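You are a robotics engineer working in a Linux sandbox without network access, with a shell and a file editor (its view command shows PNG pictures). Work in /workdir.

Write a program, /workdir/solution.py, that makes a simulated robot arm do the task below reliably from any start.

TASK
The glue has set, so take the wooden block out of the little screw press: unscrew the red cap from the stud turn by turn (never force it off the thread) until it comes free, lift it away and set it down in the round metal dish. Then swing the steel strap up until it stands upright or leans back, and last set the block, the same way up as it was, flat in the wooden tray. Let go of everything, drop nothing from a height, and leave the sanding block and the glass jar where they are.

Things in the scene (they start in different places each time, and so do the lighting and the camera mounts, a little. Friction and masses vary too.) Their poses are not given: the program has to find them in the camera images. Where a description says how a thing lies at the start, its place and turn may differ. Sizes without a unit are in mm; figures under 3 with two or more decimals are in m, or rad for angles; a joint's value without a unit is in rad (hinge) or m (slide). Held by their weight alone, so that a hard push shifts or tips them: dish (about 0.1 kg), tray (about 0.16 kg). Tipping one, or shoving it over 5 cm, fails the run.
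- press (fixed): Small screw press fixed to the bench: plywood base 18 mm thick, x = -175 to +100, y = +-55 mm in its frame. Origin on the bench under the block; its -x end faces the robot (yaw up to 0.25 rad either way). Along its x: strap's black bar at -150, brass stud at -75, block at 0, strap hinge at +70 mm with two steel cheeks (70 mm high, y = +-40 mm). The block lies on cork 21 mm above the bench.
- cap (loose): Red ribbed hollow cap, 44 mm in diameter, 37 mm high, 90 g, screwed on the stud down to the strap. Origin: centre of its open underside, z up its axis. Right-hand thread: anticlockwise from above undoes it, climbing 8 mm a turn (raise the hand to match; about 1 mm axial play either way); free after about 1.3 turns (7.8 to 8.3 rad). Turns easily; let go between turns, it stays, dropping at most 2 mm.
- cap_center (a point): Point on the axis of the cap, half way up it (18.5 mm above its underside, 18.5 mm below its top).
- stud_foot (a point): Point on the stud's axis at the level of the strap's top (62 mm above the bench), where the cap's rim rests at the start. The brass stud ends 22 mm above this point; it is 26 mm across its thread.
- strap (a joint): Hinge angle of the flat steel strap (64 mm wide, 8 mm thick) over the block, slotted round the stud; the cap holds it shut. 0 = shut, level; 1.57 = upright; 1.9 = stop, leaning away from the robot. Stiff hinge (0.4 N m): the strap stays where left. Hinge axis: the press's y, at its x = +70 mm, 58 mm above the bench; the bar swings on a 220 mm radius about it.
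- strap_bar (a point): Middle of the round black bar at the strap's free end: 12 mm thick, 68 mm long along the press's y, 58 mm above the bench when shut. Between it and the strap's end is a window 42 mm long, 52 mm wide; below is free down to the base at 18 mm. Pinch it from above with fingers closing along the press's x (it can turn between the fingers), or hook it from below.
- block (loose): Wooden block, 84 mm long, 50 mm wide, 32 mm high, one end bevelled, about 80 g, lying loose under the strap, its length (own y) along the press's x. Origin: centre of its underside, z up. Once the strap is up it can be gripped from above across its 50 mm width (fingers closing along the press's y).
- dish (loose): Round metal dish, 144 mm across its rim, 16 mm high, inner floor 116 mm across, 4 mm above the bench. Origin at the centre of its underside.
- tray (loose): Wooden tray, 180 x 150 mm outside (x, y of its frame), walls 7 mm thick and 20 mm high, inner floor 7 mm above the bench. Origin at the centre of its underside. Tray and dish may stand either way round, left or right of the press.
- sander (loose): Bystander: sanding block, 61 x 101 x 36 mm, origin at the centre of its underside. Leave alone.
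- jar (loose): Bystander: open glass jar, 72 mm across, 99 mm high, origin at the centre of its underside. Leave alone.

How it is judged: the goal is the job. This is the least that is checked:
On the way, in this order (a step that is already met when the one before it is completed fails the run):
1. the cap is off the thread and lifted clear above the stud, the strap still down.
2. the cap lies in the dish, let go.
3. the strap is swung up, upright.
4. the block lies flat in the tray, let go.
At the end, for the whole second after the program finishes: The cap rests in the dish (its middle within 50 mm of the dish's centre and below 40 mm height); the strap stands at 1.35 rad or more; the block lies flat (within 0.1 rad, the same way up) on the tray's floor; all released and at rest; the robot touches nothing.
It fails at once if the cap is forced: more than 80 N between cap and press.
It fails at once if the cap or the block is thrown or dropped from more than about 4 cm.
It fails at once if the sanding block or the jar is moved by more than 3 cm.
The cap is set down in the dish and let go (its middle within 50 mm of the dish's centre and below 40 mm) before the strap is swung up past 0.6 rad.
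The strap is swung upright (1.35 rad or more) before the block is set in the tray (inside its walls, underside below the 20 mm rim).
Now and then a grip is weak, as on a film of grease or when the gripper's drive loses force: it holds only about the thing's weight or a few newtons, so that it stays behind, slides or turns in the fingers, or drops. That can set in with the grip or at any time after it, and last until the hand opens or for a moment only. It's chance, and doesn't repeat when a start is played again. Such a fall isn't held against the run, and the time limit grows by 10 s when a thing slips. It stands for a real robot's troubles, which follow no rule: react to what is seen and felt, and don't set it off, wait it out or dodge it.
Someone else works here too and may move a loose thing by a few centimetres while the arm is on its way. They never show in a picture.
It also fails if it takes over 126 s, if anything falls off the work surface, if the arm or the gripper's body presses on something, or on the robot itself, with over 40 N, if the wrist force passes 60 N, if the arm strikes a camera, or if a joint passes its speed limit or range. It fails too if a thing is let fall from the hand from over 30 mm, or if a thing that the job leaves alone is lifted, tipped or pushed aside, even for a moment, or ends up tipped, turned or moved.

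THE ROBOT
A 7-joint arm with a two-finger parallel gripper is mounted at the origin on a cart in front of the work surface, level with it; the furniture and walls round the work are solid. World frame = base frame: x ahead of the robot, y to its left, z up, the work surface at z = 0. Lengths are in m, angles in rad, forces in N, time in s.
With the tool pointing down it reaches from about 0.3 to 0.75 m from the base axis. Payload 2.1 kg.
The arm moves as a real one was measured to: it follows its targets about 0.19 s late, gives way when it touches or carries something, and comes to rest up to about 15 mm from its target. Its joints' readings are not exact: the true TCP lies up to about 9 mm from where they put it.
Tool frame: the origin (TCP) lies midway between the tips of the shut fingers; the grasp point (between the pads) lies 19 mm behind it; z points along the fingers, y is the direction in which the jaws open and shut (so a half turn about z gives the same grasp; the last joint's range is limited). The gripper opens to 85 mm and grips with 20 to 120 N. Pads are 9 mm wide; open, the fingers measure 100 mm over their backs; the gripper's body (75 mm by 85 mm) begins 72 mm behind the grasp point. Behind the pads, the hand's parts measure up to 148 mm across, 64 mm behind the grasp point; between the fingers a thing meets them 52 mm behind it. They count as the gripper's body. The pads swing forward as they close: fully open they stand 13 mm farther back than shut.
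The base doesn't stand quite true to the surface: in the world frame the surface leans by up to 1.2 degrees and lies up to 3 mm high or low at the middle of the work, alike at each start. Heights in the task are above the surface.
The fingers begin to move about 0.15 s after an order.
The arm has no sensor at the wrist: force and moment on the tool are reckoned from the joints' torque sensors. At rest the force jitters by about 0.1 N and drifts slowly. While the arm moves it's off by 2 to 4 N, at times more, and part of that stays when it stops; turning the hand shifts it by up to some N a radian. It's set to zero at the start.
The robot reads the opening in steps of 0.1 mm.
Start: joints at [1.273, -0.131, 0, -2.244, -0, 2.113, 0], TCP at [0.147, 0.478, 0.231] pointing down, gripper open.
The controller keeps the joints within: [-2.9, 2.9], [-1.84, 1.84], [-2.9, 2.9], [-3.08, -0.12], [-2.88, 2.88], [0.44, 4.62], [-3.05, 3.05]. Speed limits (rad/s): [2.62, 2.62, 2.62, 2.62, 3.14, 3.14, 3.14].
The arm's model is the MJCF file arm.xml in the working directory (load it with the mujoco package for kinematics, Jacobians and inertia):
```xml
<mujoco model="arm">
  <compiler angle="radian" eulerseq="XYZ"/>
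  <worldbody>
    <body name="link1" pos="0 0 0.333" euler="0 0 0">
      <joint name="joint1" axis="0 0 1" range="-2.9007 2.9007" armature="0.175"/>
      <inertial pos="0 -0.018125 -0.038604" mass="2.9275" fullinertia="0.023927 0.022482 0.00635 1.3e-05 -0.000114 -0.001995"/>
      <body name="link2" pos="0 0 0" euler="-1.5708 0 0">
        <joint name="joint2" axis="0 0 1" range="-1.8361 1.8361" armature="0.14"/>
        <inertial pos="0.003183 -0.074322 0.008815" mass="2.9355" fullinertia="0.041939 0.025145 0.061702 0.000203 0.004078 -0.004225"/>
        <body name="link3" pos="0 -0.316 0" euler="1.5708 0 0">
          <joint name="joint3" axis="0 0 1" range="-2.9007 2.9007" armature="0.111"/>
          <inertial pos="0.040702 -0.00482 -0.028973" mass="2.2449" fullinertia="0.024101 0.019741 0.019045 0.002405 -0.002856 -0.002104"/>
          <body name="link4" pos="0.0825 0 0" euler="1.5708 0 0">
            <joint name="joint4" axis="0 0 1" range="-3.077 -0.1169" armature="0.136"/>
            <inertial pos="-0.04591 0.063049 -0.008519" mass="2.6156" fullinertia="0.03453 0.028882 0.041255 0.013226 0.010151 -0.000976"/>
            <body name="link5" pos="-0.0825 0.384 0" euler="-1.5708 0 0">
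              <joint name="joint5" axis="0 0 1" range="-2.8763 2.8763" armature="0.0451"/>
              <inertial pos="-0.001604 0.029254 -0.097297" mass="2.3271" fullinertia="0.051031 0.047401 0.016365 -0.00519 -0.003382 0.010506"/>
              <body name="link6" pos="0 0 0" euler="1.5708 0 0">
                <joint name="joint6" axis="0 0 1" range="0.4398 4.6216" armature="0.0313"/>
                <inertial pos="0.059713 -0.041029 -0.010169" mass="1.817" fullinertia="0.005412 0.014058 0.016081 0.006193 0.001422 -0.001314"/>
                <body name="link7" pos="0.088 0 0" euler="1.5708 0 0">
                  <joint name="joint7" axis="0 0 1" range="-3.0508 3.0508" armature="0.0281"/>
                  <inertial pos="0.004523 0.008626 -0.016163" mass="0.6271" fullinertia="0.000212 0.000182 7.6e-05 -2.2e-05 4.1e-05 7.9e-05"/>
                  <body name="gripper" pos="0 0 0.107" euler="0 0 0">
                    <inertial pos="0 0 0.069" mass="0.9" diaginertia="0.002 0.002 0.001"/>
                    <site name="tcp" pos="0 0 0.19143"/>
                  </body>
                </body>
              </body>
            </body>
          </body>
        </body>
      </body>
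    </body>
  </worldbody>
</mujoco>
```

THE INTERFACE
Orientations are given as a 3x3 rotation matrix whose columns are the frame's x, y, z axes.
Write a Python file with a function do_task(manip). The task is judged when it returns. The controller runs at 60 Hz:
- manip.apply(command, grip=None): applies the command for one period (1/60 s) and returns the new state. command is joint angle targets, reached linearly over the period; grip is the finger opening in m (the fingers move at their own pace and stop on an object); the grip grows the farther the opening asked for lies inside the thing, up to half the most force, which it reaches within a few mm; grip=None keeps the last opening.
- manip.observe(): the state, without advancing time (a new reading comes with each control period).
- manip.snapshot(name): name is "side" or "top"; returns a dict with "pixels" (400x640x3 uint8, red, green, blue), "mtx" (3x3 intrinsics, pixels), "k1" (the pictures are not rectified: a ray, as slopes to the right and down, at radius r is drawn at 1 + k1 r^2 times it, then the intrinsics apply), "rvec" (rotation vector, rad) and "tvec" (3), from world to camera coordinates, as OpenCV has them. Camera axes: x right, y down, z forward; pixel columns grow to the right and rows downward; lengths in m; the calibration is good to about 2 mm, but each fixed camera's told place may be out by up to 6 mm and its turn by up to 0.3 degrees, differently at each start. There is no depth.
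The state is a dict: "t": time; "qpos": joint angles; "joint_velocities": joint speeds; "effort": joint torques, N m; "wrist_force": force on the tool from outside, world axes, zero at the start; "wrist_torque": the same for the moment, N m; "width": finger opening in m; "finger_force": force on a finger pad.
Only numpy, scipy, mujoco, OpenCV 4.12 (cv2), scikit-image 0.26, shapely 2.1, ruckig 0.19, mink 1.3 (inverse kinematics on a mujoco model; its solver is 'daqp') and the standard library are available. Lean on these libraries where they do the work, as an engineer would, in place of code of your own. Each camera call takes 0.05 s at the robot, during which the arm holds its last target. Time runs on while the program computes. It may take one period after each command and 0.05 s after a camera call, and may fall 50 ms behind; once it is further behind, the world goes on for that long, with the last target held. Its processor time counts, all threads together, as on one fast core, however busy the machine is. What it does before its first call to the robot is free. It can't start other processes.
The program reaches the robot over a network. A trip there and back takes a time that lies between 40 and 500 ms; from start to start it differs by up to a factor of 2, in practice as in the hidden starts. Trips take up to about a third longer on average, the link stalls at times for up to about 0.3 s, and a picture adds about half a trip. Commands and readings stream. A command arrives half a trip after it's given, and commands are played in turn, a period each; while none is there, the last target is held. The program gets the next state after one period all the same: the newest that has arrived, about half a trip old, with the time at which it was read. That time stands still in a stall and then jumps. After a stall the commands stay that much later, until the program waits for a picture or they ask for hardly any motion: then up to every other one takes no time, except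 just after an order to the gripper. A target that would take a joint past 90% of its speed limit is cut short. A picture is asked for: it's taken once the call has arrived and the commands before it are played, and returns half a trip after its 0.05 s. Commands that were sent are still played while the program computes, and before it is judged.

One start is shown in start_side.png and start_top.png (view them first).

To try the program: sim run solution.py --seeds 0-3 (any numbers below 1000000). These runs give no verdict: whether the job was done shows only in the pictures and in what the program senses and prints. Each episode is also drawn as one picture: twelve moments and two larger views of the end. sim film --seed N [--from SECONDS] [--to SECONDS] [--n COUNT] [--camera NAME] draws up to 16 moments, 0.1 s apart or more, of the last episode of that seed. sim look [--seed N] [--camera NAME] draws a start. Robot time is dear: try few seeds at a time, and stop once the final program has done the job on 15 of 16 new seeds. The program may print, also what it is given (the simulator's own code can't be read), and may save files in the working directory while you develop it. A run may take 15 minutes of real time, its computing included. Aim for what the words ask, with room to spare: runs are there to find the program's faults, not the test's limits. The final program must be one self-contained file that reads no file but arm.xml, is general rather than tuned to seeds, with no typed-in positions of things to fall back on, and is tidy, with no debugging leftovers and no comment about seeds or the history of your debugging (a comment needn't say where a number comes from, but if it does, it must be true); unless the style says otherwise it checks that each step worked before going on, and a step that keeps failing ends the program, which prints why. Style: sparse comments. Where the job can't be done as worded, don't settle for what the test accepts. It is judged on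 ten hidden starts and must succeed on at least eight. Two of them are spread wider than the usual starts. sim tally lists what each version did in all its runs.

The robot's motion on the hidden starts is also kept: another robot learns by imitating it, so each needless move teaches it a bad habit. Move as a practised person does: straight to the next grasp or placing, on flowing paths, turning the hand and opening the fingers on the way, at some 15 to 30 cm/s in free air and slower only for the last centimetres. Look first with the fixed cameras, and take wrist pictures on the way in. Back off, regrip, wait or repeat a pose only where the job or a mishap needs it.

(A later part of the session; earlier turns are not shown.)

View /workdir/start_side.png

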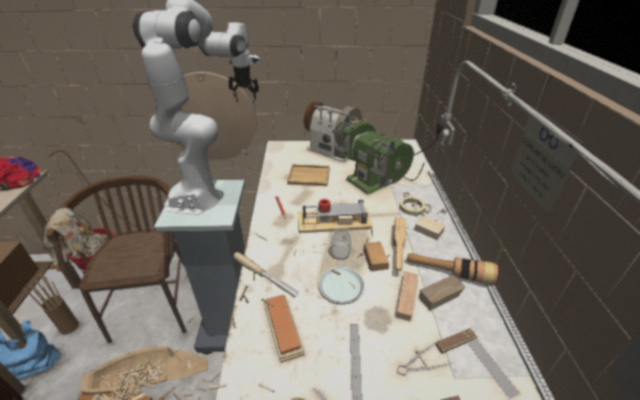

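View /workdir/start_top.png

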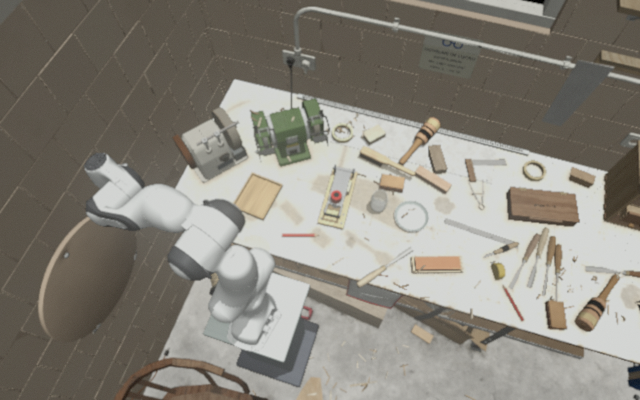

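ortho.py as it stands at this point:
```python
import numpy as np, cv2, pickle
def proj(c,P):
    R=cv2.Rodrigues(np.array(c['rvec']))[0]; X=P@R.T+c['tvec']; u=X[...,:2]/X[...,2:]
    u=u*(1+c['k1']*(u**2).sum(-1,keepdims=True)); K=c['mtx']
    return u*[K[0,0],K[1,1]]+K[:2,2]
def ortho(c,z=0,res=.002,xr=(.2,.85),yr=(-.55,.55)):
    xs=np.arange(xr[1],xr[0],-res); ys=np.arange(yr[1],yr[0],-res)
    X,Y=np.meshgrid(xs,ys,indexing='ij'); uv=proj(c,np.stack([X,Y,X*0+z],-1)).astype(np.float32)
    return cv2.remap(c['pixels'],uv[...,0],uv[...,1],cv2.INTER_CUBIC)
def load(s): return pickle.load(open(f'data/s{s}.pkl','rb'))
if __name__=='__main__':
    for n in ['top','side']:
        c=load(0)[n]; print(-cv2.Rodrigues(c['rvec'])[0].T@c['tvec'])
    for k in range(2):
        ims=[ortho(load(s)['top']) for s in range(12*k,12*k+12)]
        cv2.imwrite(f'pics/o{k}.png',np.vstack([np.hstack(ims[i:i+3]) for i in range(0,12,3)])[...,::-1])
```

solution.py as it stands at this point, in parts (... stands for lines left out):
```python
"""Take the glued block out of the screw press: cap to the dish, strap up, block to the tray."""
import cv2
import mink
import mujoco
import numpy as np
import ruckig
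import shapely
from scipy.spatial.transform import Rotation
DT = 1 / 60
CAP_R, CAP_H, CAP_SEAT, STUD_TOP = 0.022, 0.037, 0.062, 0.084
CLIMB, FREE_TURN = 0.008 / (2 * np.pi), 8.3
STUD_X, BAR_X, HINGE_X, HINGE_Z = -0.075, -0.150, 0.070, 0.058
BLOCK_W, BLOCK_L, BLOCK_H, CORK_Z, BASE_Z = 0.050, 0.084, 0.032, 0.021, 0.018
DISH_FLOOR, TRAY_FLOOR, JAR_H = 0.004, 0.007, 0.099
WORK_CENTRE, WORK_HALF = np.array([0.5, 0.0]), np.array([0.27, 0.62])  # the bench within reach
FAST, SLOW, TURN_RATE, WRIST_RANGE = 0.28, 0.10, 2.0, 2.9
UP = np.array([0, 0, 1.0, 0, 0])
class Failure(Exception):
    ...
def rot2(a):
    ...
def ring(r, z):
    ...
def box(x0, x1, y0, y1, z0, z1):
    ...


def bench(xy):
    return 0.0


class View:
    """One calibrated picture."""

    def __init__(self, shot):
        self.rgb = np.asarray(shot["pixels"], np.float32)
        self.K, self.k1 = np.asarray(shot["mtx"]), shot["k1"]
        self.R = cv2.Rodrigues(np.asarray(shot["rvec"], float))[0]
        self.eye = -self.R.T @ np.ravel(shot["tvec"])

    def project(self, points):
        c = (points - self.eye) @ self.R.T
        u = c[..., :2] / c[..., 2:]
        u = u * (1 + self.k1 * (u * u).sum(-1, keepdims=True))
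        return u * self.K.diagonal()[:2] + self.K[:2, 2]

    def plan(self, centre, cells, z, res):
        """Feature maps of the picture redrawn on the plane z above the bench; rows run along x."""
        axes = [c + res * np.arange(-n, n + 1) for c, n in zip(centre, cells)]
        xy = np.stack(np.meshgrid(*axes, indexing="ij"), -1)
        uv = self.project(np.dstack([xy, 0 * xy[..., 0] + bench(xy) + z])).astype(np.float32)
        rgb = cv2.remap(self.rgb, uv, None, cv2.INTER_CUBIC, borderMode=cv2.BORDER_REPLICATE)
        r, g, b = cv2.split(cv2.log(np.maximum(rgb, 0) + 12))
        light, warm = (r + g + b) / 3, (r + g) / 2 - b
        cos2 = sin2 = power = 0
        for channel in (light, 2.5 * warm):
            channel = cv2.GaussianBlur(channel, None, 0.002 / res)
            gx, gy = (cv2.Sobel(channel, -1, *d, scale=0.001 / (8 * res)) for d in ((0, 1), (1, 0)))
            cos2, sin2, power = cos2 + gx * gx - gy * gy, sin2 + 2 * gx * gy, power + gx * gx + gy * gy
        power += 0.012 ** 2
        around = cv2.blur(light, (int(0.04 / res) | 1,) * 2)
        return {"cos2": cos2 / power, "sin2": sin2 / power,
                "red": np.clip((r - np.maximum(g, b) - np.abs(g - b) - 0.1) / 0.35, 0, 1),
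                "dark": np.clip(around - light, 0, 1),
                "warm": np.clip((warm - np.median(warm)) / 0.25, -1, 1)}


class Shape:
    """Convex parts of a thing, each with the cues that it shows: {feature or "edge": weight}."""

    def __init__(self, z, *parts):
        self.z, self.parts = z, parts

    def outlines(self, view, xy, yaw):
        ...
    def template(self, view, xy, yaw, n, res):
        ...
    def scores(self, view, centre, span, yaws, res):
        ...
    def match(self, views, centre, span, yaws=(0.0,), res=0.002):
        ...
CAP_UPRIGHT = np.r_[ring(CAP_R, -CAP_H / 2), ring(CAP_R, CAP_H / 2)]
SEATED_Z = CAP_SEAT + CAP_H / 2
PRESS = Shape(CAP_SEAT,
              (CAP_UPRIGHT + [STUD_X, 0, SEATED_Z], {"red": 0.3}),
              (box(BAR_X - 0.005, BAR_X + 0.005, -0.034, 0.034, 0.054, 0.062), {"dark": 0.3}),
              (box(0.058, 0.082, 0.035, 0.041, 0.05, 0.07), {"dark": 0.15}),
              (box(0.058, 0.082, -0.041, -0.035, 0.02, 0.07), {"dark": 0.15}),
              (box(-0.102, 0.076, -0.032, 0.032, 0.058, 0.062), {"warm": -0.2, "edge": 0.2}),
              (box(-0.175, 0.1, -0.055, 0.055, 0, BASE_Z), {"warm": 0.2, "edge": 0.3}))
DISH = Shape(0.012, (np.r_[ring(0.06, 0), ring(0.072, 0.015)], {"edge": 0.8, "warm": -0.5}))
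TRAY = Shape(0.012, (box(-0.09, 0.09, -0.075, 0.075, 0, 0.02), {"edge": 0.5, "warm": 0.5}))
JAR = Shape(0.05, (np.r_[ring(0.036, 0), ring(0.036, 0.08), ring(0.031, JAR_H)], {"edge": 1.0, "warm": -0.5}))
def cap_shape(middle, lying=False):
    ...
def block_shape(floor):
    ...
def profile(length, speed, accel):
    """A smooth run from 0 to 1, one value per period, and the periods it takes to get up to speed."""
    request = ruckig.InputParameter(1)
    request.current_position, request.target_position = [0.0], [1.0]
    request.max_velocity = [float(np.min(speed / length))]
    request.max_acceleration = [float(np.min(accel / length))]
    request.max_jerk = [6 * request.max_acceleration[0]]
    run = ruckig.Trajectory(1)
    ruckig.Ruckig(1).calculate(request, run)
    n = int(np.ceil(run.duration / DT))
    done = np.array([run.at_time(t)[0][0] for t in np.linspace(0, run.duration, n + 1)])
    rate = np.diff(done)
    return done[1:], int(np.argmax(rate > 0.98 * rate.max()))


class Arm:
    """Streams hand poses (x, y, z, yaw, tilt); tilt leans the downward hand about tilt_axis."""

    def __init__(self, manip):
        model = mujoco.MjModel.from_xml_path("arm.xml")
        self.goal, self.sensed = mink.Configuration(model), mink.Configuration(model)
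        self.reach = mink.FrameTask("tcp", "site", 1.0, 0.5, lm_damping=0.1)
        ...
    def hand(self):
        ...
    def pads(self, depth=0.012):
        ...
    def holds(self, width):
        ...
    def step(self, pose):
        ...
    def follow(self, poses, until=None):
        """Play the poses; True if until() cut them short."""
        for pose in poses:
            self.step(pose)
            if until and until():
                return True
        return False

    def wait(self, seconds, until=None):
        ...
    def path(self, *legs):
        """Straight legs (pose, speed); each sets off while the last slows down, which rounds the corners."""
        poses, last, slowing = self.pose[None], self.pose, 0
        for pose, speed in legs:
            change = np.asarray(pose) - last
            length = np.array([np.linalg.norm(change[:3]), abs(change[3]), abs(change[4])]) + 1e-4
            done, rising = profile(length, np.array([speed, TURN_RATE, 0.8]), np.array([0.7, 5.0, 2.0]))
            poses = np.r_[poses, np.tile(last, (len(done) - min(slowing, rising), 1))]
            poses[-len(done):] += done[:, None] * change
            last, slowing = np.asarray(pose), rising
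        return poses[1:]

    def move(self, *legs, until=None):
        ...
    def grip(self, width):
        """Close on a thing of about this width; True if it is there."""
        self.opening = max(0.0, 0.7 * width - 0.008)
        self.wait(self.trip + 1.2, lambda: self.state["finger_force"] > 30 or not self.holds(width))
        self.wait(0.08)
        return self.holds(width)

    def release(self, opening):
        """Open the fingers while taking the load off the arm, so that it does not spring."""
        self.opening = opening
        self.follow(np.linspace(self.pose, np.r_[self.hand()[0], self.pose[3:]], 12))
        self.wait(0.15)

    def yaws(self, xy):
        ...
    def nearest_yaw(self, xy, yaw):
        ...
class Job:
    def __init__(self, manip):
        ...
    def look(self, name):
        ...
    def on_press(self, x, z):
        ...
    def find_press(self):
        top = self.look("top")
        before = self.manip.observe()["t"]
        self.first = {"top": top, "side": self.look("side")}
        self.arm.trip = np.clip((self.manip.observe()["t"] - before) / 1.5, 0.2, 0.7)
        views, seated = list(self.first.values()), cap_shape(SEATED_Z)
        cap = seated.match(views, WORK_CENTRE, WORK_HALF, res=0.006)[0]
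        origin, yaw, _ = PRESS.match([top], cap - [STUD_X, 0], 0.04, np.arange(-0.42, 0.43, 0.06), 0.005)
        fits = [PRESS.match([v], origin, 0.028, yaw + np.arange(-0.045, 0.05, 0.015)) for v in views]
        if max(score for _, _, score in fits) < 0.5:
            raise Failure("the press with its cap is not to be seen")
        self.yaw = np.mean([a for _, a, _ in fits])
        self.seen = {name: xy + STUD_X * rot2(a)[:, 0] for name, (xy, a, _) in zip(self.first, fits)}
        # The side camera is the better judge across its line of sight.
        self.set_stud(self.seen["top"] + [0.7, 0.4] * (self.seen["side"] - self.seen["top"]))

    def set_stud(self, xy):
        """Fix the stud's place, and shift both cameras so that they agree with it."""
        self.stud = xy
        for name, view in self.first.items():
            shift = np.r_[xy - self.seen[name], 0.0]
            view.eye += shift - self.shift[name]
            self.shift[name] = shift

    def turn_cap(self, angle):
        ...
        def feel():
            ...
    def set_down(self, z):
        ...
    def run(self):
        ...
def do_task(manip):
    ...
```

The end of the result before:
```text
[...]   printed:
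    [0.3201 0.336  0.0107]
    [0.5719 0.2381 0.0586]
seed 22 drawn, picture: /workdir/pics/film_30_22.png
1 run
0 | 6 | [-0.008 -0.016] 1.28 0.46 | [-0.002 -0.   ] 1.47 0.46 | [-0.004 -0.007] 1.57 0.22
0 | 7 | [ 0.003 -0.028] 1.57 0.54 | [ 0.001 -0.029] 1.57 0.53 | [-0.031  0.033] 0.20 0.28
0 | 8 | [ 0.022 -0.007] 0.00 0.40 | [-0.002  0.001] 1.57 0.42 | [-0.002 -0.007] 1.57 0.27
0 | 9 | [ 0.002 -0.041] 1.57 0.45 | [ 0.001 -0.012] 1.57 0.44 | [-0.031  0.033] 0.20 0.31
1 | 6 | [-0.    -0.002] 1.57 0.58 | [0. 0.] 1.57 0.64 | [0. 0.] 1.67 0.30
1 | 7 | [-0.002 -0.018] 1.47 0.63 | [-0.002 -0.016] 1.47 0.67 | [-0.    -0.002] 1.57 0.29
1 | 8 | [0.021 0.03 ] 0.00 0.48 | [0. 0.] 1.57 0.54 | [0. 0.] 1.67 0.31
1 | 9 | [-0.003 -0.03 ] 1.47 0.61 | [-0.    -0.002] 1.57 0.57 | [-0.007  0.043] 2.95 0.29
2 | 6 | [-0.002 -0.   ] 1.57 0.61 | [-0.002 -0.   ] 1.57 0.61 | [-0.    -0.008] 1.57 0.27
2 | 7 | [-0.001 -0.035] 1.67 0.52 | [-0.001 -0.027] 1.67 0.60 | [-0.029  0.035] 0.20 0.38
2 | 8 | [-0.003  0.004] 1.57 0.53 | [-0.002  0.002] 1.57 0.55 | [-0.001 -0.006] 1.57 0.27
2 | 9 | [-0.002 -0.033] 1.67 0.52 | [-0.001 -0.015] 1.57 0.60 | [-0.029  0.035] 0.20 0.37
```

```bash
cd /workdir; sed -i 's/\[(.32,.34),(.58,.21),(.6,-.03),(.42,-.04),(.36,-.32)\]/[(.32,.34),(.30,.03),(.55,-.03),(.36,-.32),(.44,-.42)]/' e2.py; sim run e2.py --seeds 1
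```

```text
seed 1: ran (28.81 s)
  peaks (forces smoothed over 0.04 s; joint_speed as a share of its limit): {'wrist_N': 17.93, 'joint_speed': 0.35}
  printed:
    [0.3202 0.336  0.0106]
    [0.3011 0.03   0.005 ]
    [ 0.5465 -0.0303  0.0064]
    [ 0.3571 -0.3166  0.0009]
    [ 0.437  -0.4143  0.0007]
    (array([0.00828971, 0.01447558, 0.00675753]), array([9.21535277e-07]))
seed 1 drawn, picture: /workdir/pics/film_31_1.png
1 run
```

```bash
cd /workdir; cat > solution.py <<'E'
"""Take the glued block out of the screw press: cap to the dish, strap up, block to the tray."""
from collections import namedtuple

import cv2
import mink
import mujoco
import numpy as np
import ruckig
import shapely
from scipy.spatial.transform import Rotation

DT = 1 / 60
CAP_D, CAP_H, CAP_SEAT, STUD_TOP = 0.044, 0.037, 0.062, 0.084
CLIMB, FREE_TURN = 0.008 / (2 * np.pi), 8.3
STUD_X, BAR_X, HINGE_X, HINGE_Z, BASE_Z, CORK_Z = -0.075, -0.150, 0.070, 0.058, 0.018, 0.021
BAR_D, SWING_R, STRAP_OPEN = 0.012, 0.220, 1.88
BLOCK_W, BLOCK_L, BLOCK_H = 0.050, 0.084, 0.032
DISH_FLOOR, TRAY_FLOOR, JAR_H = 0.004, 0.007, 0.099
WORK_CENTRE, WORK_HALF = np.array([0.5, 0.0]), np.array([0.25, 0.6])  # the bench within reach

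FAST, SLOW, TURN_RATE, WRIST_RANGE = 0.28, 0.12, 2.0, 2.9
TIP_GAP, BAR_DEPTH = 0.010, 0.022  # fingertips above a gripped thing's underside, and past the bar
LOW_CARRY, HIGH_CARRY = 0.06, JAR_H + 0.03  # underside of a carried thing
TRIES = 4
UP = np.array([0, 0, 1.0, 0, 0])

Fit = namedtuple("Fit", "xy yaw score")


class Failure(Exception):
    pass


def bench(xy):
    """Height of the leaning bench in the arm's frame, as measured by touch."""
    return 0.0065 + (xy - WORK_CENTRE) @ [0.008, 0.0145]


def rot2(a):
    return np.array([[np.cos(a), -np.sin(a)], [np.sin(a), np.cos(a)]])


def ring(r, z):
    a = np.linspace(0, 2 * np.pi, 32, endpoint=False)
    return np.c_[r * np.cos(a), r * np.sin(a), np.full(32, z)]


def box(x0, x1, y0, y1, z0, z1):
    return np.array([(x, y, z) for x in (x0, x1) for y in (y0, y1) for z in (z0, z1)])


def footprint(points, xy, yaw):
    return shapely.MultiPoint(points[:, :2] @ rot2(yaw).T + xy).convex_hull


def pose_at(xy, height, yaw):
    return np.r_[xy, bench(xy) + height, yaw, 0.0]


class View:
    """One calibrated picture."""

    def __init__(self, shot, shift):
        self.rgb = np.asarray(shot["pixels"], np.float32)
        self.K, self.k1 = np.asarray(shot["mtx"]), shot["k1"]
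        self.R = cv2.Rodrigues(np.asarray(shot["rvec"], float))[0]
        self.eye = shift - self.R.T @ np.ravel(shot["tvec"])

    def project(self, points):
        c = (points - self.eye) @ self.R.T
        u = c[..., :2] / c[..., 2:]
        u = u * (1 + self.k1 * (u * u).sum(-1, keepdims=True))
        return u * self.K.diagonal()[:2] + self.K[:2, 2]

    def plan(self, centre, cells, z, res):
        """Feature maps of the picture redrawn on the plane z above the bench; rows run along x."""
        axes = [c + res * np.arange(-n, n + 1) for c, n in zip(centre, cells)]
        xy = np.stack(np.meshgrid(*axes, indexing="ij"), -1)
        uv = self.project(np.dstack([xy, bench(xy) + z])).astype(np.float32)
        rgb = cv2.remap(self.rgb, uv, None, cv2.INTER_CUBIC, borderMode=cv2.BORDER_REPLICATE)
        r, g, b = cv2.split(cv2.log(np.maximum(rgb, 0) + 12))
        light, warm = (r + g + b) / 3, (r + g) / 2 - b
        cos2, sin2, power = 0, 0, 0.012 ** 2
        for channel in (light, 2.5 * warm):
            channel = cv2.GaussianBlur(channel, None, 0.002 / res)
            gx, gy = (cv2.Sobel(channel, -1, *d, scale=0.001 / (8 * res)) for d in ((0, 1), (1, 0)))
            cos2, sin2, power = cos2 + gx * gx - gy * gy, sin2 + 2 * gx * gy, power + gx * gx + gy * gy
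        around = cv2.blur(light, (int(0.04 / res) | 1,) * 2)
        return {"cos2": cos2 / power, "sin2": sin2 / power,
                "red": np.clip((r - np.maximum(g, b) - np.abs(g - b) - 0.1) / 0.35, 0, 1),
                "dark": np.clip(around - light, 0, 1),
                "tan": (r - b) / 0.3,
                "warm": np.clip((warm - np.median(warm)) / 0.25, -1, 1)}


class Shape:
    """Convex parts of a thing, each with the cues that it shows: {feature or "edge": weight}."""

    def __init__(self, z, *parts):
        self.z, self.parts = z, parts

    def outlines(self, view, xy, yaw):
        eye = view.eye - [*xy, bench(xy)]
        for points, cues in self.parts:
            flat = points[:, :2] @ rot2(yaw).T
            flat = eye[:2] + (flat - eye[:2]) * ((eye[2] - self.z) / (eye[2] - points[:, 2:]))
            yield cv2.convexHull(flat.astype(np.float32))[:, 0], cues

    def template(self, view, xy, yaw, n, res):
        layers = {}
        for outline, cues in self.outlines(view, xy, yaw):
            fine = np.zeros((3 * (2 * n + 1),) * 2, np.uint8)
            corners = (outline[:, ::-1] / res + n) * 3 + 1
            cv2.fillConvexPoly(fine, np.round(corners * 16).astype(np.int32), 255, shift=4)
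            mask = cv2.resize(fine, (2 * n + 1,) * 2, interpolation=cv2.INTER_AREA).astype(np.float32) / 255
            for cue, weight in cues.items():
                if cue == "edge":
                    gx, gy = np.gradient(cv2.GaussianBlur(mask, None, 0.7))
                    weight /= (gx * gx + gy * gy).sum()
                    new = {"cos2": gx * gx - gy * gy, "sin2": 2 * gx * gy}
                else:
                    halo = cv2.dilate(mask, np.ones((2 * round(0.008 / res) + 1,) * 2, np.uint8)) - mask
                    new = {cue: mask / mask.sum() - halo / halo.sum()}
                for name, layer in new.items():
                    layers[name] = layers.get(name, 0) + weight * layer
        return layers

    def scores(self, view, centre, cells, yaws, res):
        n = int((max(np.abs(o).max() for a in yaws for o, _ in self.outlines(view, centre, a)) + 0.012) / res)
        maps = view.plan(centre, cells + n, self.z, res)
        return np.array([sum(cv2.matchTemplate(maps[name], layer, cv2.TM_CCORR)
                             for name, layer in self.template(view, centre, a, n, res).items()) for a in yaws])

    def match(self, views, centre, span, yaws=(0.0,), res=0.002, within=None):
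        """The best fit to the views no farther than span from centre, and inside the region `within`."""
        cells = np.round(np.ones(2) * span / res).astype(int)
        score = np.mean([self.scores(v, centre, cells, yaws, res) for v in views], 0)
        places = centre + res * (np.moveaxis(np.indices(score.shape[1:]), 0, -1) - cells)
        if within is not None:
            score[:, ~shapely.contains_xy(within, places[..., 0], places[..., 1])] = -1
        k, i, j = np.unravel_index(score.argmax(), score.shape)
        return Fit(places[i, j], yaws[k], float(score[k, i, j]))


CAP_BODY = np.r_[ring(CAP_D / 2, 0), ring(CAP_D / 2, CAP_H)]
PRESS_BASE = box(-0.175, 0.1, -0.055, 0.055, 0, BASE_Z)
TRAY_BODY = box(-0.09, 0.09, -0.075, 0.075, 0, 0.02)
PRESS = Shape(CAP_SEAT,
              (CAP_BODY + [STUD_X, 0, CAP_SEAT], {"red": 0.3}),
              (box(BAR_X - 0.005, BAR_X + 0.005, -0.034, 0.034, 0.054, 0.062), {"dark": 0.3}),
              (box(0.058, 0.082, 0.035, 0.041, 0.05, 0.07), {"dark": 0.15}),
              (box(0.058, 0.082, -0.041, -0.035, 0.02, 0.07), {"dark": 0.15}),
              (box(-0.102, 0.076, -0.032, 0.032, 0.058, 0.062), {"warm": -0.2, "edge": 0.2}),
              (PRESS_BASE, {"warm": 0.2, "edge": 0.3}))
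DISH = Shape(0.012, (np.r_[ring(0.06, 0), ring(0.072, 0.015)], {"edge": 0.8, "warm": -0.5}))
TRAY = Shape(0.012, (TRAY_BODY, {"edge": 0.5, "warm": 0.5}))
JAR = Shape(0.05, (np.r_[ring(0.036, 0), ring(0.036, 0.08), ring(0.031, JAR_H)], {"edge": 1.0, "warm": -0.5}))


def upright_cap(floor):
    return Shape(floor + CAP_H / 2, (CAP_BODY + [0, 0, floor], {"red": 1.0}),
                 (ring(0.008, floor + CAP_H), {"red": -0.2}))


def lying_cap(floor):
    return Shape(floor + CAP_D / 2, (CAP_BODY[:, ::-1] + [-CAP_H / 2, 0, floor + CAP_D / 2], {"red": 1.0}))


def block_shape(floor):
    """The block is paler than the press and the tray, but warmer than the bench."""
    x, y, top = BLOCK_L / 2, BLOCK_W / 2, floor + BLOCK_H
    colour = {"tan": -0.7} if floor else {"warm": 0.2}
    return Shape(top, (box(-x, x, -y, y, top, top), {"edge": 0.25}),
                 (box(-x, x, -y, y, floor, top), {"edge": 0.5, **colour}))


def strap_shape(angle):
    """The strap, with its origin under the bar."""
    turn, height = Rotation.from_euler("y", angle), HINGE_Z + SWING_R * np.sin(angle)
    parts = ((box(-0.005, 0.005, -0.034, 0.034, -0.005, 0.005), {"dark": 0.5}),
             (box(0.048, 0.2, -0.032, 0.032, -0.004, 0.004), {"edge": 0.5, "warm": -0.3}))
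    return Shape(height, *((turn.apply(points) + [0, 0, height], cues) for points, cues in parts))


def profile(length, speed, accel):
    """A smooth run from 0 to 1, one value per period, and the periods it takes to get up to speed."""
    request = ruckig.InputParameter(1)
    request.current_position, request.target_position = [0.0], [1.0]
    request.max_velocity = [float(np.min(np.divide(speed, length)))]
    request.max_acceleration = [float(np.min(np.divide(accel, length)))]
    request.max_jerk = [6 * request.max_acceleration[0]]
    run = ruckig.Trajectory(1)
    ruckig.Ruckig(1).calculate(request, run)
    n = int(np.ceil(run.duration / DT))
    done = np.array([run.at_time(t)[0][0] for t in np.linspace(0, run.duration, n + 1)])
    rate = np.diff(done)
    return done[1:], int(np.argmax(rate > 0.98 * rate.max()))


class Arm:
    """Streams hand poses (x, y, z, yaw, tilt); tilt leans the downward hand about tilt_axis."""

    def __init__(self, manip):
        model = mujoco.MjModel.from_xml_path("arm.xml")
        self.goal, self.sensed = mink.Configuration(model), mink.Configuration(model)
        self.reach = mink.FrameTask("tcp", "site", 1.0, 0.5, lm_damping=0.1)
        self.elbow = mink.PostureTask(model, cost=[0, 0, 0.03, 0, 0, 0, 0])
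        self.elbow.set_target(np.zeros(7))
        self.limits = [mink.ConfigurationLimit(model, min_distance_from_limits=0.06),
                       mink.VelocityLimit(model, {f"joint{j}": 2.0 if j < 5 else 2.6 for j in range(1, 8)})]
        self.tilt_axis, self.opening, self.trip = np.array([0.0, 1.0, 0.0]), 0.085, 0.5
        self.manip = manip
        self.sense(manip.observe())
        self.goal.update(self.state["qpos"])
        self.pose = np.r_[self.tcp, np.arctan2(self.axes[1, 0], self.axes[0, 0]), 0.0]

    def sense(self, state):
        self.state, self.force = state, np.asarray(state["wrist_force"])
        self.sensed.update(state["qpos"])
        site = self.sensed.data.site("tcp")
        self.tcp, self.axes = site.xpos.copy(), site.xmat.reshape(3, 3).copy()

    def pads(self, depth=0.012):
        return self.tcp - depth * self.axes[:, 2]

    def speed(self):
        return np.linalg.norm(self.sensed.get_frame_jacobian("tcp", "site")[:3] @ self.state["joint_velocities"])

    def empty(self):
        return self.state["width"] < self.opening + 0.004

    def step(self, pose):
        turn = Rotation.from_rotvec(pose[4] * self.tilt_axis) * Rotation.from_euler("xz", [np.pi, pose[3]])
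        self.reach.set_target(mink.SE3(np.r_[np.roll(turn.as_quat(), 1), pose[:3]]))
        rate = mink.solve_ik(self.goal, [self.reach, self.elbow], DT, "daqp", damping=1e-5, limits=self.limits)
        self.goal.integrate_inplace(rate, DT)
        self.pose = np.array(pose)
        self.sense(self.manip.apply(self.goal.q, self.opening))

    def follow(self, poses, until=None):
        """Play the poses; True if until() cut them short."""
        for pose in poses:
            self.step(pose)
            if until and until():
                return True
        return False

    def wait(self, seconds, until=None):
        return self.follow([self.pose] * int(seconds / DT), until)

    def path(self, *legs):
        """Straight legs (pose, speed); each sets off while the last slows down, which rounds the corners."""
        poses, last, slowing = self.pose[None], self.pose, 0
        for pose, speed in legs:
            change = pose - last
            length = np.array([np.linalg.norm(change[:3]), abs(change[3]), abs(change[4])]) + 1e-4
            done, rising = profile(length, [speed, TURN_RATE, 0.8], [0.7, 5.0, 2.0])
            poses = np.r_[poses, np.tile(last, (len(done) - min(slowing, rising), 1))]
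            poses[-len(done):] += done[:, None] * change
            last, slowing = pose, rising
        return poses[1:]

    def move(self, *legs, until=None):
        return self.follow(self.path(*legs), until)

    def travel(self, *legs, opening):
        """Move with an empty hand, setting the fingers on the way."""
        first, rest = np.array_split(self.path(*legs), 2)
        self.follow(first)
        self.opening = opening
        self.follow(rest)

    def raised(self, height):
        return self.pose + UP * max(0.0, bench(self.pose[:2]) + height - self.pose[2])

    def grip(self, width):
        """Close on a thing of about this width; True if it is there."""
        self.wait(0.1)
        self.opening = max(0.0, width - 0.018)
        self.wait(self.trip + 1.0, lambda: self.empty() or (
            self.state["finger_force"] > 30 and self.state["width"] < width + 0.002))
        self.wait(0.08)
        return not self.empty() and self.state["width"] < width + 0.012

    def release(self, opening, rest=0.15):
        """Open the fingers while taking the load off the arm, so that it does not spring."""
        self.opening = opening
        self.follow(np.linspace(self.pose, np.r_[self.tcp, self.pose[3:]], 12))
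        self.wait(rest)

    def lower(self, pose):
        """Go down to about pose, until the load is felt to stand; False if it is lost or finds no floor."""
        start, forces = self.pose[2], [self.force[2]]

        def landed():
            forces.append(self.force[2])
            load = self.force[2] - np.median(forces[:90])
            near = self.tcp[2] < pose[2] + 0.008
            return self.tcp[2] < start - 0.015 and (load > 6 or (near and load > 2.5 and self.speed() < 0.02))

        stopped = self.move((pose + 0.003 * UP, SLOW), (pose - 0.035 * UP, 0.02),
                            until=lambda: landed() or self.empty())
        return stopped and not self.empty()

    def yaw_range(self, xy):
        return np.arctan2(xy[1], xy[0]) + np.array([-WRIST_RANGE, WRIST_RANGE])

    def best_yaw(self, xy, yaw, period, cost=lambda yaw: 0):
        """Of the yaws that equal `yaw` up to whole periods, the one with the least turning plus cost."""
        low, high = self.yaw_range(xy)
        options = np.arange(low + (yaw - low) % period, high, period)
        return min(options, key=lambda a: abs(a - self.pose[3]) + cost(a))


class Job:
    def __init__(self, manip):
        self.manip, self.arm = manip, Arm(manip)
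        self.home = self.arm.pose
        self.shift = {"top": np.zeros(3), "side": np.zeros(3)}

    def run(self):
        self.survey()
        self.cap_to_dish()
        self.raise_strap()
        self.block_to_tray()

    # Finding things

    def look(self, name):
        return View(self.manip.snapshot(name), self.shift[name])

    def survey(self):
        top = self.look("top")
        before = self.manip.observe()["t"]
        side = self.look("side")
        self.arm.trip = np.clip((self.manip.observe()["t"] - before) / 1.5, 0.3, 0.7)
        views = [top, side]

        cap = upright_cap(CAP_SEAT).match(views, WORK_CENTRE, WORK_HALF, res=0.006)
        rough = PRESS.match([top], cap.xy - [STUD_X, 0], 0.04, np.arange(-0.42, 0.43, 0.06), 0.005)
        fits = [PRESS.match([v], rough.xy, 0.028, rough.yaw + np.arange(-0.045, 0.05, 0.015)) for v in views]
        if max(fit.score for fit in fits) < 0.5:
            raise Failure("the press with its cap is not to be seen")
        self.yaw = np.mean([fit.yaw for fit in fits])
        self.along, self.across = rot2(self.yaw).T
        self.arm.tilt_axis = np.r_[self.across, 0]
        self.seen_stud = [fit.xy + STUD_X * rot2(fit.yaw)[:, 0] for fit in fits]
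        side_share = np.array([0.7, 0.4])  # the side camera judges best across its line of sight
        self.set_stud((1 - side_share) * self.seen_stud[0] + side_share * self.seen_stud[1])

        # The arm may hide dish or tray from above, so the side picture has to find them alone.
        free = shapely.Point(0, 0).buffer(0.8).difference(self.press.buffer(0.055))
        self.tray = TRAY.match([side], WORK_CENTRE, WORK_HALF, np.arange(0, np.pi, np.pi / 16), 0.006, free)
        free = free.difference(footprint(TRAY_BODY, *self.tray[:2]).buffer(0.05))
        self.dish = DISH.match([side], WORK_CENTRE, WORK_HALF, res=0.004, within=free)
        if self.tray.score < 0.45 or self.dish.score < 0.35:
            raise Failure("the dish or the tray is not to be seen")

        ways = shapely.MultiLineString([[self.stud, self.dish.xy], [self.on_press(0), self.tray.xy]])
        free = free.intersection(ways.buffer(0.17)).difference(shapely.Point(self.dish.xy).buffer(0.1))
        jar = JAR.match(views, WORK_CENTRE, WORK_HALF, res=0.005, within=free)
        self.jar = shapely.Point(jar.xy) if jar.score > 0.25 else None

    def set_stud(self, xy):
        """Fix the stud's place, and shift both cameras so that they agree with it."""
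        self.stud = xy
        self.shift = {name: np.r_[xy - seen, 0.0] for name, seen in zip(self.shift, self.seen_stud)}
        self.press = footprint(PRESS_BASE, self.on_press(0), self.yaw)

    def on_press(self, x):
        return self.stud + self.along * (x - STUD_X)

    def refit(self, shape, fit, side, turns=(0.0,)):
        """Where dish or tray is now, for it may have been moved."""
        new = shape.match([side], fit.xy, 0.07, fit.yaw + np.array(turns), 0.003)
        return new if new.score > 0.55 * fit.score else fit

    def search(self, name, find):
        """Look for a thing that is not in the hand; if the arm hides it, move the arm aside."""
        arm = self.arm
        above = arm.raised(0.17)
        aside = np.r_[rot2(-0.5 if above[1] > 0 else 0.5) @ above[:2], above[2] + 0.08, above[3:]]
        aside[:2] *= 0.36 / np.linalg.norm(aside[:2])
        for pose in (above, aside, self.home):
            yaw = np.clip(arm.pose[3], *arm.yaw_range(pose))
            arm.travel((np.r_[pose[:3], yaw, 0], FAST), opening=0.075)
            found = find(self.look("top"), self.look("side"))
            if found:
                return found
        raise Failure(f"the {name} is not to be seen")

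    # Keeping clear

    def near_jar(self, *places):
        return self.jar is not None and shapely.LineString(places).distance(self.jar) < 0.125

    def crowding(self, xy, yaw):
        """A cost for the width of the hand coming close to the jar."""
        if self.jar is None:
            return 0.0
        hand = footprint(box(-0.03, 0.03, -0.074, 0.074, 0, 0), xy, yaw)
        return 200 * max(0.0, 0.06 - hand.distance(self.jar))

    # The cap

    def turn_cap(self, angle, then):
        """One stroke up the thread. The jaws stay centred on the cap, so their track locates the stud."""
        arm, track = self.arm, []

        def feel():
            if arm.state["finger_force"] > 30 and abs(arm.state["joint_velocities"][6]) > 0.05:
                track.append((arm.pads()[:2], arm.axes[:2, 1]))
            return arm.empty()

        jaws = arm.axes[:2, 1]
        axis = self.stud + jaws * (jaws @ (arm.pads()[:2] - self.stud))
        start = np.r_[axis, arm.pose[2:]]
        end = start + [0, 0, CLIMB * angle, angle, 0]
        arm.move((start, SLOW), (end, SLOW), (end + then, 0.06), until=feel)
        if len(track) > 40:
            pads, jaws = np.swapaxes(track, 0, 1)
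            miss = ((pads - axis) * jaws).sum(1)
            self.set_stud(axis + np.linalg.solve(jaws.T @ jaws + np.eye(2), jaws.T @ miss))

    def wind_back(self, height):
        arm = self.arm
        arm.release(0.075)
        lead = np.clip(self.stud - arm.tcp[:2], -0.004, 0.004)  # the joints stick short of small moves
        arm.move((pose_at(self.stud + lead, height, arm.yaw_range(self.stud)[0]), SLOW))

    def unscrew(self, turned):
        """Undo the cap, already turned by about this much, and ease it up; False if it slips from the hand."""
        arm, stroke = self.arm, 2 * WRIST_RANGE
        seat = CAP_SEAT + TIP_GAP
        at = pose_at(self.stud, seat + CLIMB * turned, arm.yaw_range(self.stud)[0])
        arm.travel((at + 0.07 * UP, FAST), (at, SLOW), opening=0.085)
        for _ in range(TRIES + 1):
            if not arm.grip(CAP_D):
                return False
            if turned + stroke < FREE_TURN + 0.5:
                self.turn_cap(np.pi, 0 * UP)
                turned += np.pi
            else:
                free = arm.tcp[2] + CLIMB * stroke + 0.007
                self.turn_cap(stroke, 0.022 * UP)
                if arm.wait(arm.trip + 0.7, lambda: arm.tcp[2] > free or arm.empty()):
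                    return not arm.empty()
                print("The cap is still on the thread; turning on.")
                turned = stroke
            self.wind_back(seat + CLIMB * turned)
        raise Failure("the cap does not come off the thread")

    def carry_cap(self, gap):
        """Set the cap, held gap above its underside, in the dish; True if it was felt to land on the floor."""
        arm, xy = self.arm, self.dish.xy
        start = end = HIGH_CARRY if self.near_jar(arm.pose[:2], xy) else LOW_CARRY
        if shapely.LineString([arm.pose[:2], xy]).distance(self.press) < 0.04:
            start = max(start, STUD_TOP + 0.035)
            if np.linalg.norm(arm.pose[:2] - self.stud) > 0.02:
                end = start
        yaw = arm.best_yaw(xy, arm.pose[3], 0.1, lambda a: self.crowding(xy, a))
        force = arm.force[2]
        if arm.move((arm.raised(start + gap), SLOW), (pose_at(xy, end + gap, yaw), FAST),
                    until=lambda: arm.empty() or arm.force[2] < force - 12):
            if not arm.empty():
                arm.release(0.075)
            return False
        self.dish = self.refit(DISH, self.dish, self.look("side"))
        floor = pose_at(self.dish.xy, DISH_FLOOR + gap, yaw)
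        if not arm.lower(floor):
            return False
        flat = abs(arm.tcp[2] - floor[2]) < 0.012
        arm.release(0.065)
        return flat

    def find_cap(self, top, side):
        """The cap's fit, the height that it rests at and whether it lies on its side."""
        self.dish = self.refit(DISH, self.dish, side)
        rough = [(lying_cap(0).match([v], WORK_CENTRE, WORK_HALF + 0.05, res=0.005), v) for v in (top, side)]
        rough = [(fit, v) for fit, v in rough if fit.score > 0.4]
        if not rough:
            return None
        xy, views = rough[0][0].xy, [v for _, v in rough]
        ray = (views[0].eye[:2] - xy) / views[0].eye[2]
        floors = [0.002] + [z for z in (BASE_Z, CAP_SEAT, CAP_SEAT + 0.01, STUD_TOP)
                            if self.press.contains(shapely.Point(xy + z * ray))]
        if len(floors) > 1 and len(views) < 2:
            return None
        stances = ((upright_cap, [0.0]), (lying_cap, np.arange(0, np.pi, np.pi / 12)))
        return max(((shape(z).match(views, xy + z * ray, 0.02, yaws), z, shape is lying_cap)
                    for z in floors for shape, yaws in stances), key=lambda found: found[0].score)

    def pick_up_cap(self, fit, floor, lying):
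        arm = self.arm
        walls = [shapely.Point(self.dish.xy).buffer(0.068).boundary, shapely.Point(self.stud).buffer(0.013),
                 footprint(TRAY_BODY, *self.tray[:2]).boundary]
        walls = shapely.union_all(walls + [self.press] * (floor < CAP_SEAT))

        def cost(yaw):
            fingers = shapely.MultiPoint(fit.xy + np.outer([-0.04, 0.04], rot2(yaw)[:, 1]))
            return self.crowding(fit.xy, yaw) + 300 * max(0.0, 0.025 - fingers.distance(walls))

        at = pose_at(fit.xy, floor + TIP_GAP, arm.best_yaw(fit.xy, fit.yaw, np.pi / 2 if lying else 0.1, cost))
        arm.travel((pose_at(fit.xy, HIGH_CARRY + 0.01, at[3]), FAST), (at, SLOW), opening=0.075)
        return arm.grip(CAP_D)

    def cap_to_dish(self):
        arm = self.arm
        held = self.unscrew(0.0)
        for _ in range(TRIES):
            if held and self.carry_cap(TIP_GAP):
                return
            print("The cap is not where it should be; looking for it.")
            arm.opening = 0.075
            fit, floor, lying = self.search("cap", self.find_cap)
            if np.linalg.norm(fit.xy - self.dish.xy) < 0.04:
                return
            if floor >= CAP_SEAT and np.linalg.norm(fit.xy - self.stud) < 0.012:
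                held = self.unscrew(np.pi)
            else:
                held = self.pick_up_cap(fit, floor, lying)
        if not (held and self.carry_cap(TIP_GAP)):
            raise Failure("the cap could not be set in the dish")

    # The strap

    def bar_pose(self, angle, yaw):
        """The hand on the bar; it leans outward as the strap rises, as far as the arm's reach needs."""
        reach = np.linalg.norm(self.on_press(HINGE_X - SWING_R * np.cos(STRAP_OPEN)))
        tilt = -np.clip((reach - 0.63) / 0.3, 0.1, 0.7) * (angle / STRAP_OPEN) ** 2
        radius = SWING_R + BAR_D / 2 * min(angle, 1.3)  # the bar rolls along the pads
        xy = self.on_press(HINGE_X - radius * np.cos(angle) - BAR_DEPTH * np.sin(tilt))
        return pose_at(xy, HINGE_Z + radius * np.sin(angle) - BAR_DEPTH * np.cos(tilt), yaw) + [0, 0, 0, 0, tilt]

    def felt_angle(self):
        spoke = self.arm.pads(BAR_DEPTH) - pose_at(self.on_press(HINGE_X), HINGE_Z, 0)[:3]
        return np.arctan2(spoke[2], -spoke[:2] @ self.along)

    def seen_angle(self):
        views = [self.look("top"), self.look("side")]
        return max(np.arange(0, 1.91, 0.04), key=lambda a: strap_shape(a).match(
            views, self.on_press(HINGE_X - SWING_R * np.cos(a)), 0, [self.yaw], 0.004).score)

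    def clear_of_bar(self):
        return self.arm.pose - np.r_[0.05 * self.arm.axes[:, 2], 0, 0]

    def raise_strap(self):
        arm, angle = self.arm, 0.0
        bar = self.on_press(BAR_X)
        yaw = arm.best_yaw(bar, self.yaw + np.pi / 2, np.pi)
        height = HIGH_CARRY if self.near_jar(arm.pose[:2], bar) else STUD_TOP + 0.025
        legs = [(arm.raised(height), FAST), (pose_at(bar, height, yaw), FAST)]
        for _ in range(TRIES):
            arm.travel(*legs, (self.bar_pose(angle, yaw), SLOW), opening=0.042)
            if arm.grip(BAR_D):
                done, _ = profile(SWING_R * abs(STRAP_OPEN - angle), 0.17, 0.4)
                arc = (self.bar_pose(angle + s * (STRAP_OPEN - angle), yaw) for s in done)
                if not arm.follow(arc, arm.empty):
                    arm.wait(arm.trip + 0.6, lambda: arm.empty() or self.felt_angle() > STRAP_OPEN - 0.1)
                if not arm.empty() and self.felt_angle() > STRAP_OPEN - 0.2:
                    arm.opening = 0.042
                    arm.wait(0.1)
                    return
            print("The bar is not in the hand; looking at the strap.")
            arm.opening = 0.042
            arm.wait(0.3)
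            arm.move((self.clear_of_bar(), FAST))
            angle = self.seen_angle()
            if angle > STRAP_OPEN - 0.1:
                return
            over = self.bar_pose(angle, yaw) + 0.06 * UP
            level = max(over[2], arm.pose[2])
            legs = [(p + UP * (level - p[2]), FAST) for p in (arm.pose, over)] + [(over, FAST)]
        raise Failure("the strap could not be swung up")

    # The block

    def block_on_press(self, views):
        yaws = self.yaw + np.arange(0, np.pi, np.pi / 32)
        return block_shape(CORK_Z).match(views, self.on_press(0), [0.03, 0.05], yaws)

    def in_tray(self, fit):
        inner = footprint(TRAY_BODY, *self.tray[:2]).buffer(-0.005)
        return inner.contains(footprint(block_shape(0).parts[0][0], *fit[:2]))

    def find_block(self, top, side):
        """The block's fit and the height that it rests at, anywhere between the press and the tray."""
        self.tray = self.refit(TRAY, self.tray, side, np.arange(-0.3, 0.31, 0.1))
        tray, yaws = footprint(TRAY_BODY, *self.tray[:2]), np.arange(0, np.pi, np.pi / 16)
        way = shapely.LineString([self.on_press(0), self.tray.xy]).buffer(0.12)
        found = []
        for floor, region in ((CORK_Z, self.press), (TRAY_FLOOR, tray), (0, way - self.press - tray)):
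            low, high = np.reshape(region.bounds, (2, 2))
            fit = block_shape(floor).match([top, side], (low + high) / 2, (high - low) / 2, yaws, 0.003, region)
            found.append((fit, floor))
        best = max(found, key=lambda item: item[0].score)
        return best if best[0].score > 0.4 else None

    def pick_up_block(self, fit, floor, legs=()):
        arm = self.arm

        def grasp():
            at = pose_at(fit.xy, floor + TIP_GAP, arm.best_yaw(fit.xy, fit.yaw, np.pi))
            if floor == CORK_Z:  # lean away from the strap if the block lies close to it
                at[4] = -np.clip(((fit.xy - self.on_press(0)) @ self.along - 0.008) / 0.09, 0, 0.25)
            return at

        arm.travel(*legs, (grasp() + (0.065 if floor == CORK_Z else 0.11) * UP, FAST), opening=0.074)
        if floor == CORK_Z:
            top = self.look("top")
            still = block_shape(floor).match([top], fit.xy, 0.004, [fit.yaw])
            if self.block_on_press([top]).score > still.score + 0.08:
                fit = self.block_on_press([top, top, self.look("side")])
                arm.move((grasp() + 0.065 * UP, FAST))
        arm.move((grasp(), SLOW))
        return arm.grip(BLOCK_W)

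    def carry_block(self):
        """Set the block in the tray; True if it was felt to land flat on the floor."""
        arm, here, xy = self.arm, self.arm.pose[:2], self.tray.xy
        way, height = [here, xy], LOW_CARRY
        if self.press.contains(shapely.Point(here)):  # leave sideways, between stud and strap
            way.insert(1, here + self.across * (np.copysign(0.08, (xy - here) @ self.across)
                                                - (here - self.stud) @ self.across))
        elif shapely.LineString(way).distance(self.press) < 0.03:
            height = HIGH_CARRY
        if self.near_jar(*way):
            height = HIGH_CARRY
        yaw = arm.best_yaw(xy, self.tray.yaw, np.pi / 2, lambda a: self.crowding(xy, a))
        legs = [(pose_at(p, height + TIP_GAP, arm.pose[3]), FAST) for p in way[:-1]]
        if arm.move(*legs, (pose_at(xy, height + TIP_GAP, yaw), FAST), until=arm.empty):
            return False
        self.tray = self.refit(TRAY, self.tray, self.look("side"), np.arange(-0.3, 0.31, 0.1))
        floor = pose_at(self.tray.xy, TRAY_FLOOR + TIP_GAP, yaw)
        if not arm.lower(floor):
            return False
        flat = abs(arm.tcp[2] - floor[2]) < 0.009
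        arm.release(0.072)
        return flat

    def block_to_tray(self):
        arm = self.arm
        fit = self.block_on_press([self.look("top")])
        legs = [(self.clear_of_bar(), FAST), (pose_at(self.on_press(0), 0.24, arm.pose[3]), FAST)]
        if fit.score > 0.3:
            held = self.pick_up_block(fit, CORK_Z, legs)
        else:
            arm.move(*legs)
            held = False
        for _ in range(TRIES):
            if held and self.carry_block():
                break
            print("The block is not where it should be; looking for it.")
            arm.opening = 0.074
            fit, floor = self.search("block", self.find_block)
            if floor == TRAY_FLOOR and self.in_tray(fit):
                return
            held = self.pick_up_block(fit, floor)
        else:
            if not (held and self.carry_block()):
                raise Failure("the block could not be set in the tray")
        arm.move((arm.raised(0.1), FAST))
        arm.wait(0.2)


def do_task(manip):
    cv2.setNumThreads(1)
    try:
        Job(manip).run()
    except Failure as why:
        print("Stopped:", why)
E
cat > ts.py <<'E'
from solution import *
from ortho import load
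import time,sys,pickle,glob
cv2.setNumThreads(1); np.set_printoptions(precision=3,suppress=True)
class M:
    def __init__(s,d): s.d=d
    def observe(s): return dict(t=0,qpos=np.array([1.273,-.131,0,-2.244,0,2.113,0]),wrist_force=np.zeros(3))
    def snapshot(s,n): return s.d[n]
if __name__=='__main__':
  om=JAR.match
  def m(*a,**k):
    global J; J=om(*a,**k); return J
  JAR.match=m
  for s in range(int(sys.argv[1]),int(sys.argv[2])):
    j=Job(M(load(s))); t=time.process_time(); j.survey(); t=time.process_time()-t
    side=View(load(s)['side'],0)
    free=shapely.Point(0,0).buffer(.8)-j.press.buffer(.055)
    d2=DISH.match([side],WORK_CENTRE,WORK_HALF,res=.004,within=free-shapely.Point(j.dish.xy).buffer(.05)-footprint(TRAY_BODY,*j.tray[:2]).buffer(.05))
    t2=TRAY.match([side],WORK_CENTRE,WORK_HALF,np.arange(0,3.14,.2),.006,free-shapely.Point(j.tray.xy).buffer(.09))
    print(s,'%.2f'%t,j.stud,'%.2f'%j.yaw,'D',j.dish.xy,'%.2f/%.2f'%(j.dish.score,d2.score),d2.xy,'T',j.tray.xy,'%.2f/%.2f'%(j.tray.score,t2.score),'J',J.xy,'%.2f'%J.score)
E
OMP_NUM_THREADS=1 python3 ts.py 0 24
```

```text
0 0.22 [ 0.488 -0.11 ] -0.25 D [0.492 0.104] 0.60/0.32 [ 0.388 -0.424] T [ 0.536 -0.444] 0.66/0.29 J [ 0.685 -0.345] 0.30
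1 0.21 [ 0.507 -0.215] 0.22 D [ 0.548 -0.4  ] 0.82/0.30 [ 0.38  -0.012] T [0.446 0.138] 0.74/0.30 J [ 0.635 -0.465] 0.35
2 0.21 [ 0.514 -0.102] -0.20 D [ 0.46 -0.28] 0.81/0.37 [ 0.612 -0.008] T [0.416 0.198] 0.77/0.32 J [ 0.7  -0.24] 0.30
3 0.21 [ 0.531 -0.204] 0.04 D [0.44  0.224] 0.69/0.34 [ 0.676 -0.336] T [ 0.488 -0.414] 0.62/0.31 J [ 0.7  -0.33] 0.34
4 0.21 [ 0.509 -0.081] -0.21 D [0.42  0.184] 0.65/0.42 [ 0.288 -0.308] T [ 0.446 -0.282] 0.67/0.30 J [0.265 0.25 ] 0.22
5 0.22 [ 0.524 -0.115] -0.10 D [ 0.552 -0.4  ] 0.86/0.41 [ 0.292 -0.312] T [0.362 0.27 ] 0.75/0.32 J [0.26  0.125] 0.32
6 0.22 [ 0.509 -0.123] -0.06 D [ 0.432 -0.324] 0.75/0.32 [ 0.612 -0.016] T [0.38  0.204] 0.75/0.33 J [ 0.71  -0.235] 0.42
7 0.21 [ 0.492 -0.129] -0.14 D [ 0.508 -0.456] 0.75/0.38 [ 0.288 -0.324] T [0.458 0.198] 0.75/0.35 J [ 0.67 -0.37] 0.31
8 0.21 [ 0.48  -0.227] 0.04 D [ 0.564 -0.42 ] 0.89/0.35 [ 0.296 -0.32 ] T [0.464 0.066] 0.74/0.31 J [ 0.515 -0.57 ] 0.25
9 0.21 [ 0.553 -0.158] 0.14 D [0.392 0.228] 0.54/0.40 [ 0.452 -0.556] T [ 0.476 -0.402] 0.66/0.32 J [ 0.685 -0.345] 0.28
10 0.22 [ 0.528 -0.135] -0.18 D [ 0.444 -0.3  ] 0.69/0.27 [ 0.296 -0.308] T [0.374 0.288] 0.70/0.30 J [0.665 0.085] 0.26
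11 0.22 [ 0.489 -0.064] -0.24 D [ 0.368 -0.304] 0.57/0.37 [0.588 0.028] T [0.41  0.216] 0.71/0.33 J [0.665 0.085] 0.30
12 0.22 [ 0.512 -0.115] -0.20 D [0.368 0.24 ] 0.56/0.41 [ 0.66  -0.448] T [ 0.476 -0.312] 0.65/0.32 J [0.26 0.26] 0.31
13 0.22 [ 0.482 -0.203] -0.12 D [ 0.468 -0.404] 0.75/0.31 [ 0.288 -0.324] T [0.44  0.138] 0.73/0.33 J [ 0.685 -0.32 ] 0.34
14 0.21 [ 0.451 -0.228] 0.18 D [ 0.452 -0.4  ] 0.86/0.39 [0.576 0.184] T [0.416 0.174] 0.78/0.31 J [0.265 0.15 ] 0.27
15 0.22 [ 0.497 -0.058] -0.23 D [ 0.388 -0.356] 0.66/0.35 [0.636 0.172] T [0.476 0.138] 0.68/0.32 J [ 0.27 -0.31] 0.30
16 0.21 [ 0.498 -0.119] -0.07 D [ 0.384 -0.328] 0.73/0.38 [ 0.66  -0.388] T [0.428 0.138] 0.79/0.31 J [0.27 0.13] 0.29
17 0.21 [ 0.539 -0.113] -0.21 D [0.424 0.068] 0.76/0.37 [ 0.296 -0.324] T [ 0.464 -0.354] 0.69/0.31 J [0.265 0.04 ] 0.22
18 0.22 [ 0.516 -0.121] -0.21 D [ 0.432 -0.368] 0.84/0.35 [ 0.676 -0.424] T [0.416 0.228] 0.74/0.31 J [0.665 0.09 ] 0.30
19 0.22 [ 0.511 -0.197] 0.04 D [ 0.524 -0.408] 0.89/0.34 [ 0.672 -0.432] T [0.404 0.114] 0.78/0.31 J [ 0.66  -0.435] 0.45
20 0.21 [ 0.555 -0.155] 0.01 D [0.512 0.184] 0.56/0.39 [ 0.308 -0.332] T [ 0.47  -0.372] 0.68/0.31 J [0.69  0.095] 0.48
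21 0.22 [ 0.538 -0.132] -0.20 D [ 0.52 -0.4 ] 0.76/0.37 [ 0.66  -0.424] T [0.398 0.18 ] 0.77/0.31 J [0.265 0.115] 0.29
22 0.22 [ 0.505 -0.221] 0.07 D [ 0.472 -0.412] 0.79/0.35 [0.584 0.204] T [0.428 0.192] 0.73/0.31 J [ 0.63 -0.45] 0.34
23 0.21 [ 0.493 -0.201] -0.20 D [ 0.516 -0.388] 0.84/0.37 [0.636 0.172] T [0.476 0.12 ] 0.76/0.32 J [ 0.675 -0.385] 0.29
```

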